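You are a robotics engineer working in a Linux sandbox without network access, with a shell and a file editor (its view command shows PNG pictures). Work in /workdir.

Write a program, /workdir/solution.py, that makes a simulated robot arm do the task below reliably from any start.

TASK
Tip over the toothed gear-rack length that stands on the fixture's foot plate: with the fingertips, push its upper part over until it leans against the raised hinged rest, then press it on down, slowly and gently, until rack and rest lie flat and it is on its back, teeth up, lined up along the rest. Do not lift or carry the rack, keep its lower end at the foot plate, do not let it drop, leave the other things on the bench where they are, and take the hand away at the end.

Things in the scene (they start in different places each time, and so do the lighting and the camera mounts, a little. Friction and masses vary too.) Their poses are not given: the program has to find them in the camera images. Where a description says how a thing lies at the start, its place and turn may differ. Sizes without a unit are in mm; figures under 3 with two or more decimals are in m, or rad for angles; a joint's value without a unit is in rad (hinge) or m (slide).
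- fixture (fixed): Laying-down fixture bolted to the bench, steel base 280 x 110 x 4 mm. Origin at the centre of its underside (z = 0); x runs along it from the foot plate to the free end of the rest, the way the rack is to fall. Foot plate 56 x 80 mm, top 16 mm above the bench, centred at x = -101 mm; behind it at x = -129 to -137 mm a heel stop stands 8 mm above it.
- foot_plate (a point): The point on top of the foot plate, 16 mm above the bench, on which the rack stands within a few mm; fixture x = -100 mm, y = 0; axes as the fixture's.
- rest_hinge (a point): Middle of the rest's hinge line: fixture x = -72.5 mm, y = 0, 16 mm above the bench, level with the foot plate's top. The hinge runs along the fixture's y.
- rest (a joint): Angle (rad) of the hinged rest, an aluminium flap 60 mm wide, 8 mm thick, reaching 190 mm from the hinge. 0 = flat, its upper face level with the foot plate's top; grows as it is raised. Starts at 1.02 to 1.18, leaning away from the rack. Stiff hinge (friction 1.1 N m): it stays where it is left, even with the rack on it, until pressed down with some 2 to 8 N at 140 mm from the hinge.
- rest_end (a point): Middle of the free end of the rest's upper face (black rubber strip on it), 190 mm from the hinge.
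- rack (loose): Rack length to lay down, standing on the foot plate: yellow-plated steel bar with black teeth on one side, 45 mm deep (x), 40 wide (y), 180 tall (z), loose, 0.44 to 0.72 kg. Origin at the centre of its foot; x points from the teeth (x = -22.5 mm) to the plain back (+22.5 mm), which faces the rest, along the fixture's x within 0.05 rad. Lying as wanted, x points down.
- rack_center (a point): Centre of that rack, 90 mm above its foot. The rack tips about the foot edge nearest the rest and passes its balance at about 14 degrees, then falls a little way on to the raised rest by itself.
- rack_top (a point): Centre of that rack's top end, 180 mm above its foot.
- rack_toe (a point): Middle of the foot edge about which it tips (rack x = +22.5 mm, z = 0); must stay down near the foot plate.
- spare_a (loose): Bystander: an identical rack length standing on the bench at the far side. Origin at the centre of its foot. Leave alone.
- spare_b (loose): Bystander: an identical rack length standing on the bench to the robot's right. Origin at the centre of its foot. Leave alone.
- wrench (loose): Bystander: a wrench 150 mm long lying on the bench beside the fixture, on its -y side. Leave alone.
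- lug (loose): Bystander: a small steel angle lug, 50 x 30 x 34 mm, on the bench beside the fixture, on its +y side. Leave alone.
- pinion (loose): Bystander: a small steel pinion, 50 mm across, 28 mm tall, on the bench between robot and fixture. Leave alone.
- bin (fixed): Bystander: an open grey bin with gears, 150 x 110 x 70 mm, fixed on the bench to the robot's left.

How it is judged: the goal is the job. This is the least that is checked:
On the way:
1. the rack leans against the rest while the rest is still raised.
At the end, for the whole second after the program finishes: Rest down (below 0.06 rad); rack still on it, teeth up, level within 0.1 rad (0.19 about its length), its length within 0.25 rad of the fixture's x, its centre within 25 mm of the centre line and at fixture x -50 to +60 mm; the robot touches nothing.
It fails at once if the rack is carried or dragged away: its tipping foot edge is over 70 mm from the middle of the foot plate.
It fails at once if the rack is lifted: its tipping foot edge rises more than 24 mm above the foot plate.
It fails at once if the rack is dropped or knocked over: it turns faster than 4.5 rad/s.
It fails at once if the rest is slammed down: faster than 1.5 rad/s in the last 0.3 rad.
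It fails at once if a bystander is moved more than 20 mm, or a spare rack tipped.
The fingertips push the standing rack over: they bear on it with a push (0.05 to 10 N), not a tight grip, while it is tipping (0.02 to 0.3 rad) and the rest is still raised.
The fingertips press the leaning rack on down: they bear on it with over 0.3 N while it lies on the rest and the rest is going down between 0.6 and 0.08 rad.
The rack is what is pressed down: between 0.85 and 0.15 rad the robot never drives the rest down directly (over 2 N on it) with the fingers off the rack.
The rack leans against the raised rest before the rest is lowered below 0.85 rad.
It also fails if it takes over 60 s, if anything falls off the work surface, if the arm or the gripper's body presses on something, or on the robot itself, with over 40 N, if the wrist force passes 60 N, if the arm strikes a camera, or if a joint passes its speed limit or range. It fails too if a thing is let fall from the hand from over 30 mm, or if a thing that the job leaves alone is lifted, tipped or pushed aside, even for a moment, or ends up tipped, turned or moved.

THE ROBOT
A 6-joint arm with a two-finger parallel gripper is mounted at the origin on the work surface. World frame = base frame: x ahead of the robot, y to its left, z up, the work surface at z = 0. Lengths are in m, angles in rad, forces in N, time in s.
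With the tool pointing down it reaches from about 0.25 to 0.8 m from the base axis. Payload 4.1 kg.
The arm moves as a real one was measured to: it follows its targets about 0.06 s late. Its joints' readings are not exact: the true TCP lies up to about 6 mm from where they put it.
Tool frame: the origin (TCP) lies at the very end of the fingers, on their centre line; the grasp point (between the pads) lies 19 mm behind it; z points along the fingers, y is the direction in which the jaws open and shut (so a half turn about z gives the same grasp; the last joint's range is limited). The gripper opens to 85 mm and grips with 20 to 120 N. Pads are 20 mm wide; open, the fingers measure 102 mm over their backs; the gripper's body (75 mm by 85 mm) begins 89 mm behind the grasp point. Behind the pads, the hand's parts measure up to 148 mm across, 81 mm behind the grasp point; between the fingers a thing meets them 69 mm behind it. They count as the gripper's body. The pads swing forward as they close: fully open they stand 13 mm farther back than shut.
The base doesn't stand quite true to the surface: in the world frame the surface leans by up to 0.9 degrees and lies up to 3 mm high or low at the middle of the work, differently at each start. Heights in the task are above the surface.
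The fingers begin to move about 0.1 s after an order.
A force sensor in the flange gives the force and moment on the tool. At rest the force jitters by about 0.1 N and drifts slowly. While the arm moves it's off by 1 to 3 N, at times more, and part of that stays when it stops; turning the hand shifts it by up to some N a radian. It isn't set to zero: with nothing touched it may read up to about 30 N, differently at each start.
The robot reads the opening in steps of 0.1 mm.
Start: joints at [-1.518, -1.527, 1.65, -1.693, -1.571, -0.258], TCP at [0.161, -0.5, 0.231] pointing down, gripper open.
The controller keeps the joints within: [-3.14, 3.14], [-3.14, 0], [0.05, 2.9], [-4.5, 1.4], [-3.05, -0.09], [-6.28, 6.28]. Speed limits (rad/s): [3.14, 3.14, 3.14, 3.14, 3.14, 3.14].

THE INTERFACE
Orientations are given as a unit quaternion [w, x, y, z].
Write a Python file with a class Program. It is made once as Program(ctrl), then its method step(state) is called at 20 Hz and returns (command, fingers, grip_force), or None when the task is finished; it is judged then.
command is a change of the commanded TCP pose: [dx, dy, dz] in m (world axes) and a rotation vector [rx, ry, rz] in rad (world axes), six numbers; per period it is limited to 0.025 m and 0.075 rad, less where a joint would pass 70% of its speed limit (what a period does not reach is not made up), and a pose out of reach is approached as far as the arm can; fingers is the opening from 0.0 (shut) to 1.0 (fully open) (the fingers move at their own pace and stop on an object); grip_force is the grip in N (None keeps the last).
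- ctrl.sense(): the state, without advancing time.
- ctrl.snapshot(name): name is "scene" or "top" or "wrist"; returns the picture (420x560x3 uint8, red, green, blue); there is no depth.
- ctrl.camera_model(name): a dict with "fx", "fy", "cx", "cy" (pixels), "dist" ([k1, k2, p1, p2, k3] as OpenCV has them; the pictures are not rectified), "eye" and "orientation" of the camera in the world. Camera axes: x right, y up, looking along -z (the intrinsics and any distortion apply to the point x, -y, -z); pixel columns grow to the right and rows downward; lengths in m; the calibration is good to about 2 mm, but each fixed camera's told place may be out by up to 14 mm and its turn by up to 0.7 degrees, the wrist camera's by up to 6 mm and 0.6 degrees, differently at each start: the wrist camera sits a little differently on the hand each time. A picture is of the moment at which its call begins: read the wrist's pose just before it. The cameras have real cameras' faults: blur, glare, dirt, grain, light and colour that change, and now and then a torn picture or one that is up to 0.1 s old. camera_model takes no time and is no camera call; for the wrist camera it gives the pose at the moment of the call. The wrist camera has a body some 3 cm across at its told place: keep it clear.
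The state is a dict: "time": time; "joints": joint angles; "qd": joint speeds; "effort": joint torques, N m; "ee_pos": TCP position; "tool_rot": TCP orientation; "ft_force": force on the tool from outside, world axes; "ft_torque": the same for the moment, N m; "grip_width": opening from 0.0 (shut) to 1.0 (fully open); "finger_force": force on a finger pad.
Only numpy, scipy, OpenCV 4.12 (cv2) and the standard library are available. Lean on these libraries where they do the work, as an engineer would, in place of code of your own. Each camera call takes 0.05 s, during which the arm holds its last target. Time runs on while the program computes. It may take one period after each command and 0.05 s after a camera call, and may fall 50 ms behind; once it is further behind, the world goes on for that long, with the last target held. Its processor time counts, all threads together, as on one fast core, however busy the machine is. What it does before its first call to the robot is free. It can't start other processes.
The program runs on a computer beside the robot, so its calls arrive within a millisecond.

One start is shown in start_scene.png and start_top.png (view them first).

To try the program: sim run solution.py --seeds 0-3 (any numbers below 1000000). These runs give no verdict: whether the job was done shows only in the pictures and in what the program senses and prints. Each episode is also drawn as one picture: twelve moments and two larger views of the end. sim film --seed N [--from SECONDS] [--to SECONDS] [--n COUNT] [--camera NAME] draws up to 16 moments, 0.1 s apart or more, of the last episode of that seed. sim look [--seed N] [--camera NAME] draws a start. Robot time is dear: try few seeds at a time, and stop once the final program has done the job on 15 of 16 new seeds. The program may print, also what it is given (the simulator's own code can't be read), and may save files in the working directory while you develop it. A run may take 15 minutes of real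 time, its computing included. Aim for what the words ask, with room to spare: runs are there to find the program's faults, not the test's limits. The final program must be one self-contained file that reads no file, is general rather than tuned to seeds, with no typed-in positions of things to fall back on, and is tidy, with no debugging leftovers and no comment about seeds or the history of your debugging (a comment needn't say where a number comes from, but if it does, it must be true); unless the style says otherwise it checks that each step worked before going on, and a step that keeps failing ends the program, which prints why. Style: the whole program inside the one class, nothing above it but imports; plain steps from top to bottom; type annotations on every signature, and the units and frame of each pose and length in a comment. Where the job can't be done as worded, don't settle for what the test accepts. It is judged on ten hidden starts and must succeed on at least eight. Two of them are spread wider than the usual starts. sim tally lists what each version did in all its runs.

```bash
cd /workdir; ls -la; sim --help; nproc; python3 -c "import cv2,scipy,numpy;print(cv2.__version__,scipy.__version__,numpy.__version__)"
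```

View /workdir/start_scene.png

View /workdir/start_top.png

```text
total 620
drwxr-xr-x  3 agent agent   4096 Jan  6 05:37 .
drwxr-xr-x 23 root  root    4096 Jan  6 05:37 ..
drwxr-xr-x  2 agent agent   4096 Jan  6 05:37 pics
-rw-r--r--  1 agent agent 377819 Jan  1  1970 start_scene.png
-rw-r--r--  1 agent agent 239262 Jan  1  1970 start_top.png
usage: sim [-h] {run,look,film,tally} ...

positional arguments:
  {run,look,film,tally}

options:
  -h, --help            show this help message and exit
4
4.12.0 1.16.1 2.3.5
```

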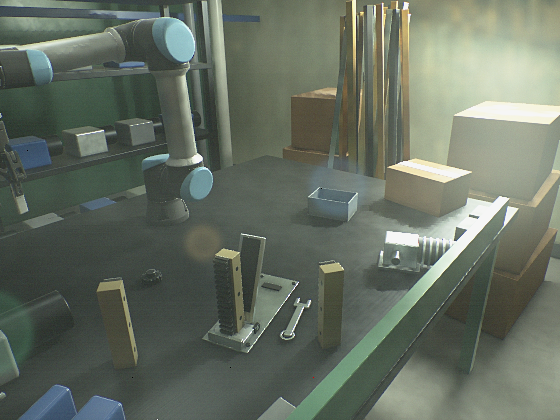

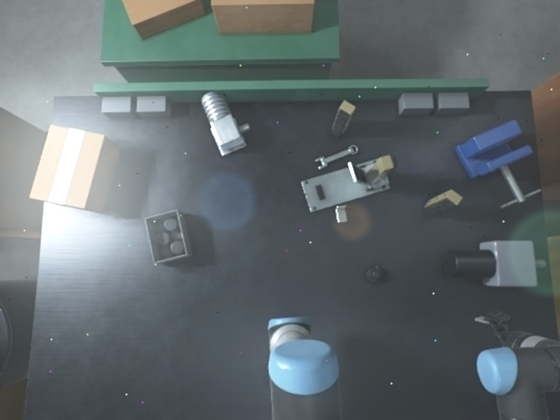

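```bash
cd /workdir; sim run --help; sim look --help; sim film --help; sim tally --help; ls pics; for s in 1 2 3 4 5 6; do sim look --seed $s --camera top; done
```

```text
usage: sim run [-h] [--seeds SEEDS] [--film] program

positional arguments:
  program

options:
  -h, --help     show this help message and exit
  --seeds SEEDS
  --film
usage: sim look [-h] [--seed SEED] [--camera CAMERA]

options:
  -h, --help       show this help message and exit
  --seed SEED
  --camera CAMERA
usage: sim film [-h] [--seed SEED] [--from START] [--to STOP] [--n N]
                [--camera CAMERA]

options:
  -h, --help       show this help message and exit
  --seed SEED
  --from START
  --to STOP
  --n N
  --camera CAMERA
usage: sim tally [-h] [program]

positional arguments:
  program

options:
  -h, --help  show this help message and exit
picture: /workdir/pics/look_1.png
picture: /workdir/pics/look_2.png
picture: /workdir/pics/look_3.png
picture: /workdir/pics/look_4.png
picture: /workdir/pics/look_5.png
picture: /workdir/pics/look_6.png
```

```bash
cd /workdir; for s in 7 8 9 10 11 12; do sim look --seed $s --camera top; done; python3 -c "
import cv2,numpy as np
ims=[cv2.imread(f'pics/look_{i}.png') for i in range(1,13)]
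print(ims[0].shape)
cv2.imwrite('m.png',np.vstack([np.hstack(ims[i:i+3]) for i in (0,3,6,9)]))"
```

View /workdir/m.png

```text
picture: /workdir/pics/look_7.png
picture: /workdir/pics/look_8.png
picture: /workdir/pics/look_9.png
picture: /workdir/pics/look_10.png
picture: /workdir/pics/look_11.png
picture: /workdir/pics/look_12.png
(420, 560, 3)
```

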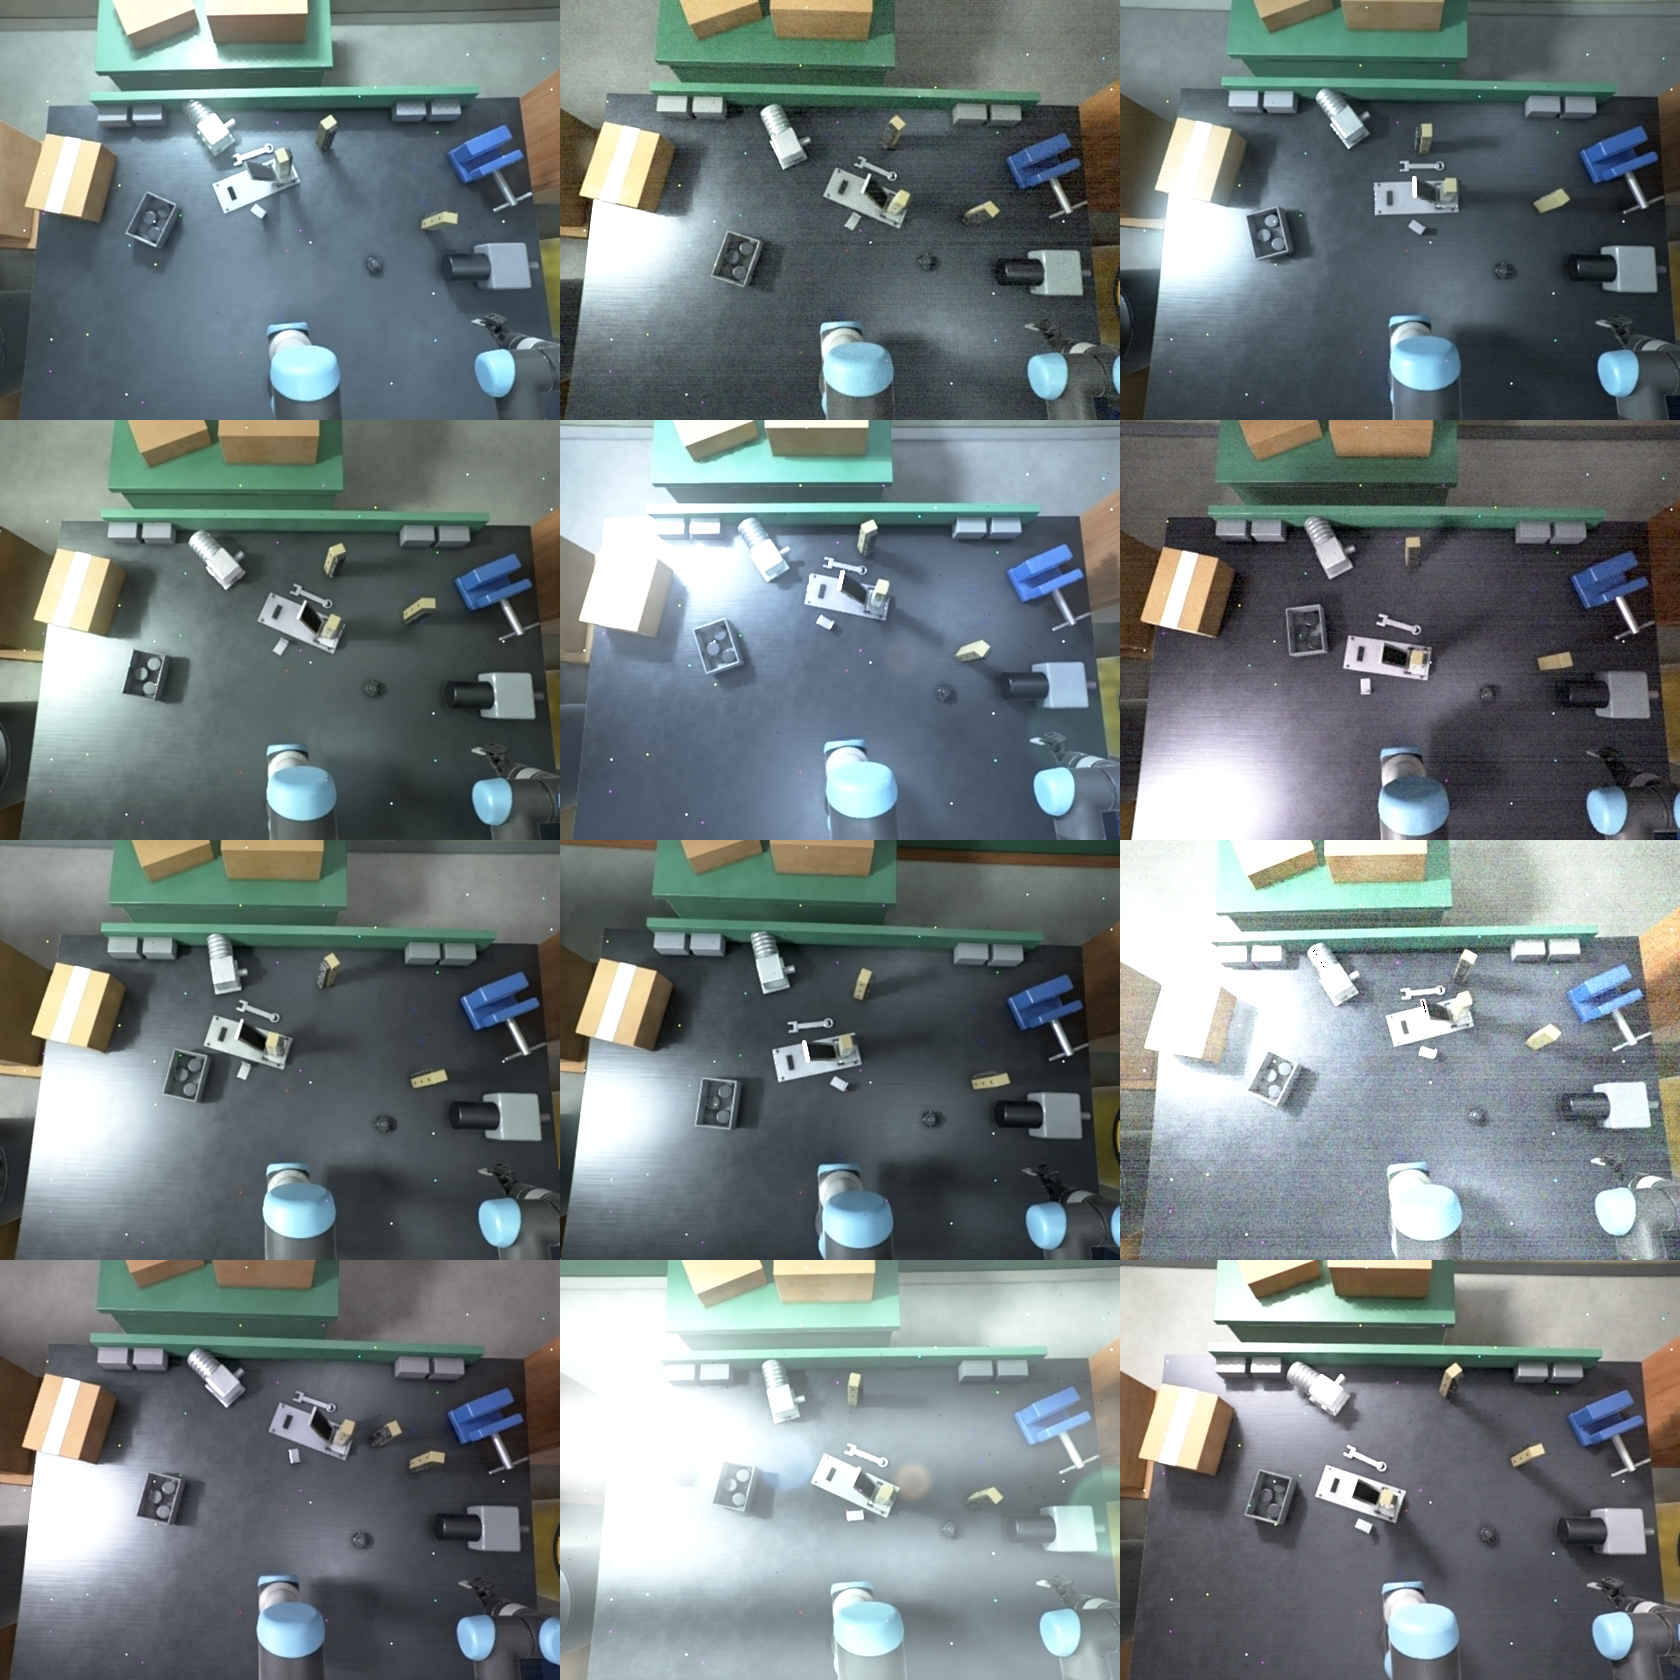

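```bash
cd /workdir; mkdir -p dev data; cat > dev/probe0.py <<'E'
import numpy as np, cv2, pickle
class Program:
    def __init__(s, ctrl):
        s.c=ctrl
    def step(s, st):
        print(st)
        d={}
        for n in ('top','scene','wrist'):
            m=s.c.camera_model(n); print(n,m)
            d[n]=(m,s.c.snapshot(n))
            cv2.imwrite(f'data/p0_{n}.png',d[n][1][...,::-1])
        pickle.dump(d,open('data/p0.pkl','wb'))
        return None
E
sim run dev/probe0.py --seeds 1; ls data pics
```

```text
seed 1: ran (1.45 s)
  peaks (forces smoothed over 0.04 s; joint_speed as a share of its limit): {'wrist_N': 0.02, 'joint_speed': 0.0}
  printed:
    {'time': 0.0, 'joints': array([-1.518096, -1.527096,  1.649604, -1.693212, -1.5708  , -0.258096]), 'qd': array([-0.00079407,  0.00067181, -0.00185107, -0.00054836,  0.00407498,
            0.00228156]), 'effort': array([ 3.30181212e-01, -2.49954403e+01, -2.29360002e+01, -2.51240557e+00,
            3.23975797e-02,  7.83781256e-03]), 'ee_pos': array([ 0.16055115, -0.49983707,  0.23115592]), 'tool_rot': array([-3.46581897e-05,  8.08027507e-01, -5.89144757e-01, -3.05490140e-05]), 'ft_force': array([ 1.55331376, -9.9489468 , -4.50688881]), 'ft_torque': array([0.03394868, 0.00013935, 0.02784995]), 'finger_force': 0.0, 'grip_width': 0.9998360655737705}
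    top {'fx': 384.8016666666667, 'fy': 384.8016666666667, 'cx': 279.5, 'cy': 209.5, 'dist': array([-0.05,  0.06,  0.  ,  0.  ,  0.  ]), 'eye': array([0.34451693, 0.0378231 , 1.28053374]), 'orientation': array([-0.69773442, -0.05739047,  0.05263586,  0.71211128])}
    scene {'fx': 403.15333333333336, 'fy': 403.27583333333337, 'cx': 281.72249999999997, 'cy': 209.98416666666665, 'dist': array([0., 0., 0., 0., 0.]), 'eye': array([ 1.19439261, -0.73653308,  0.55696949]), 'orientation': array([0.78142988, 0.51751127, 0.19185019, 0.29110639])}
    wrist {'fx': 234.94916666666668, 'fy': 234.94916666666668, 'cx': 279.5, 'cy': 209.5, 'dist': array([0., 0., 0., 0., 0.]), 'eye': array([ 0.18690475, -0.5750462 ,  0.41948832]), 'orientation': array([-0.15343955,  0.02047336, -0.13176372,  0.97911974])}
1 run
data:
p0.pkl
p0_scene.png
p0_top.png
p0_wrist.png

pics:
look_1.png
look_10.png
look_11.png
look_12.png
look_2.png
look_3.png
look_4.png
look_5.png
look_6.png
look_7.png
look_8.png
look_9.png
```

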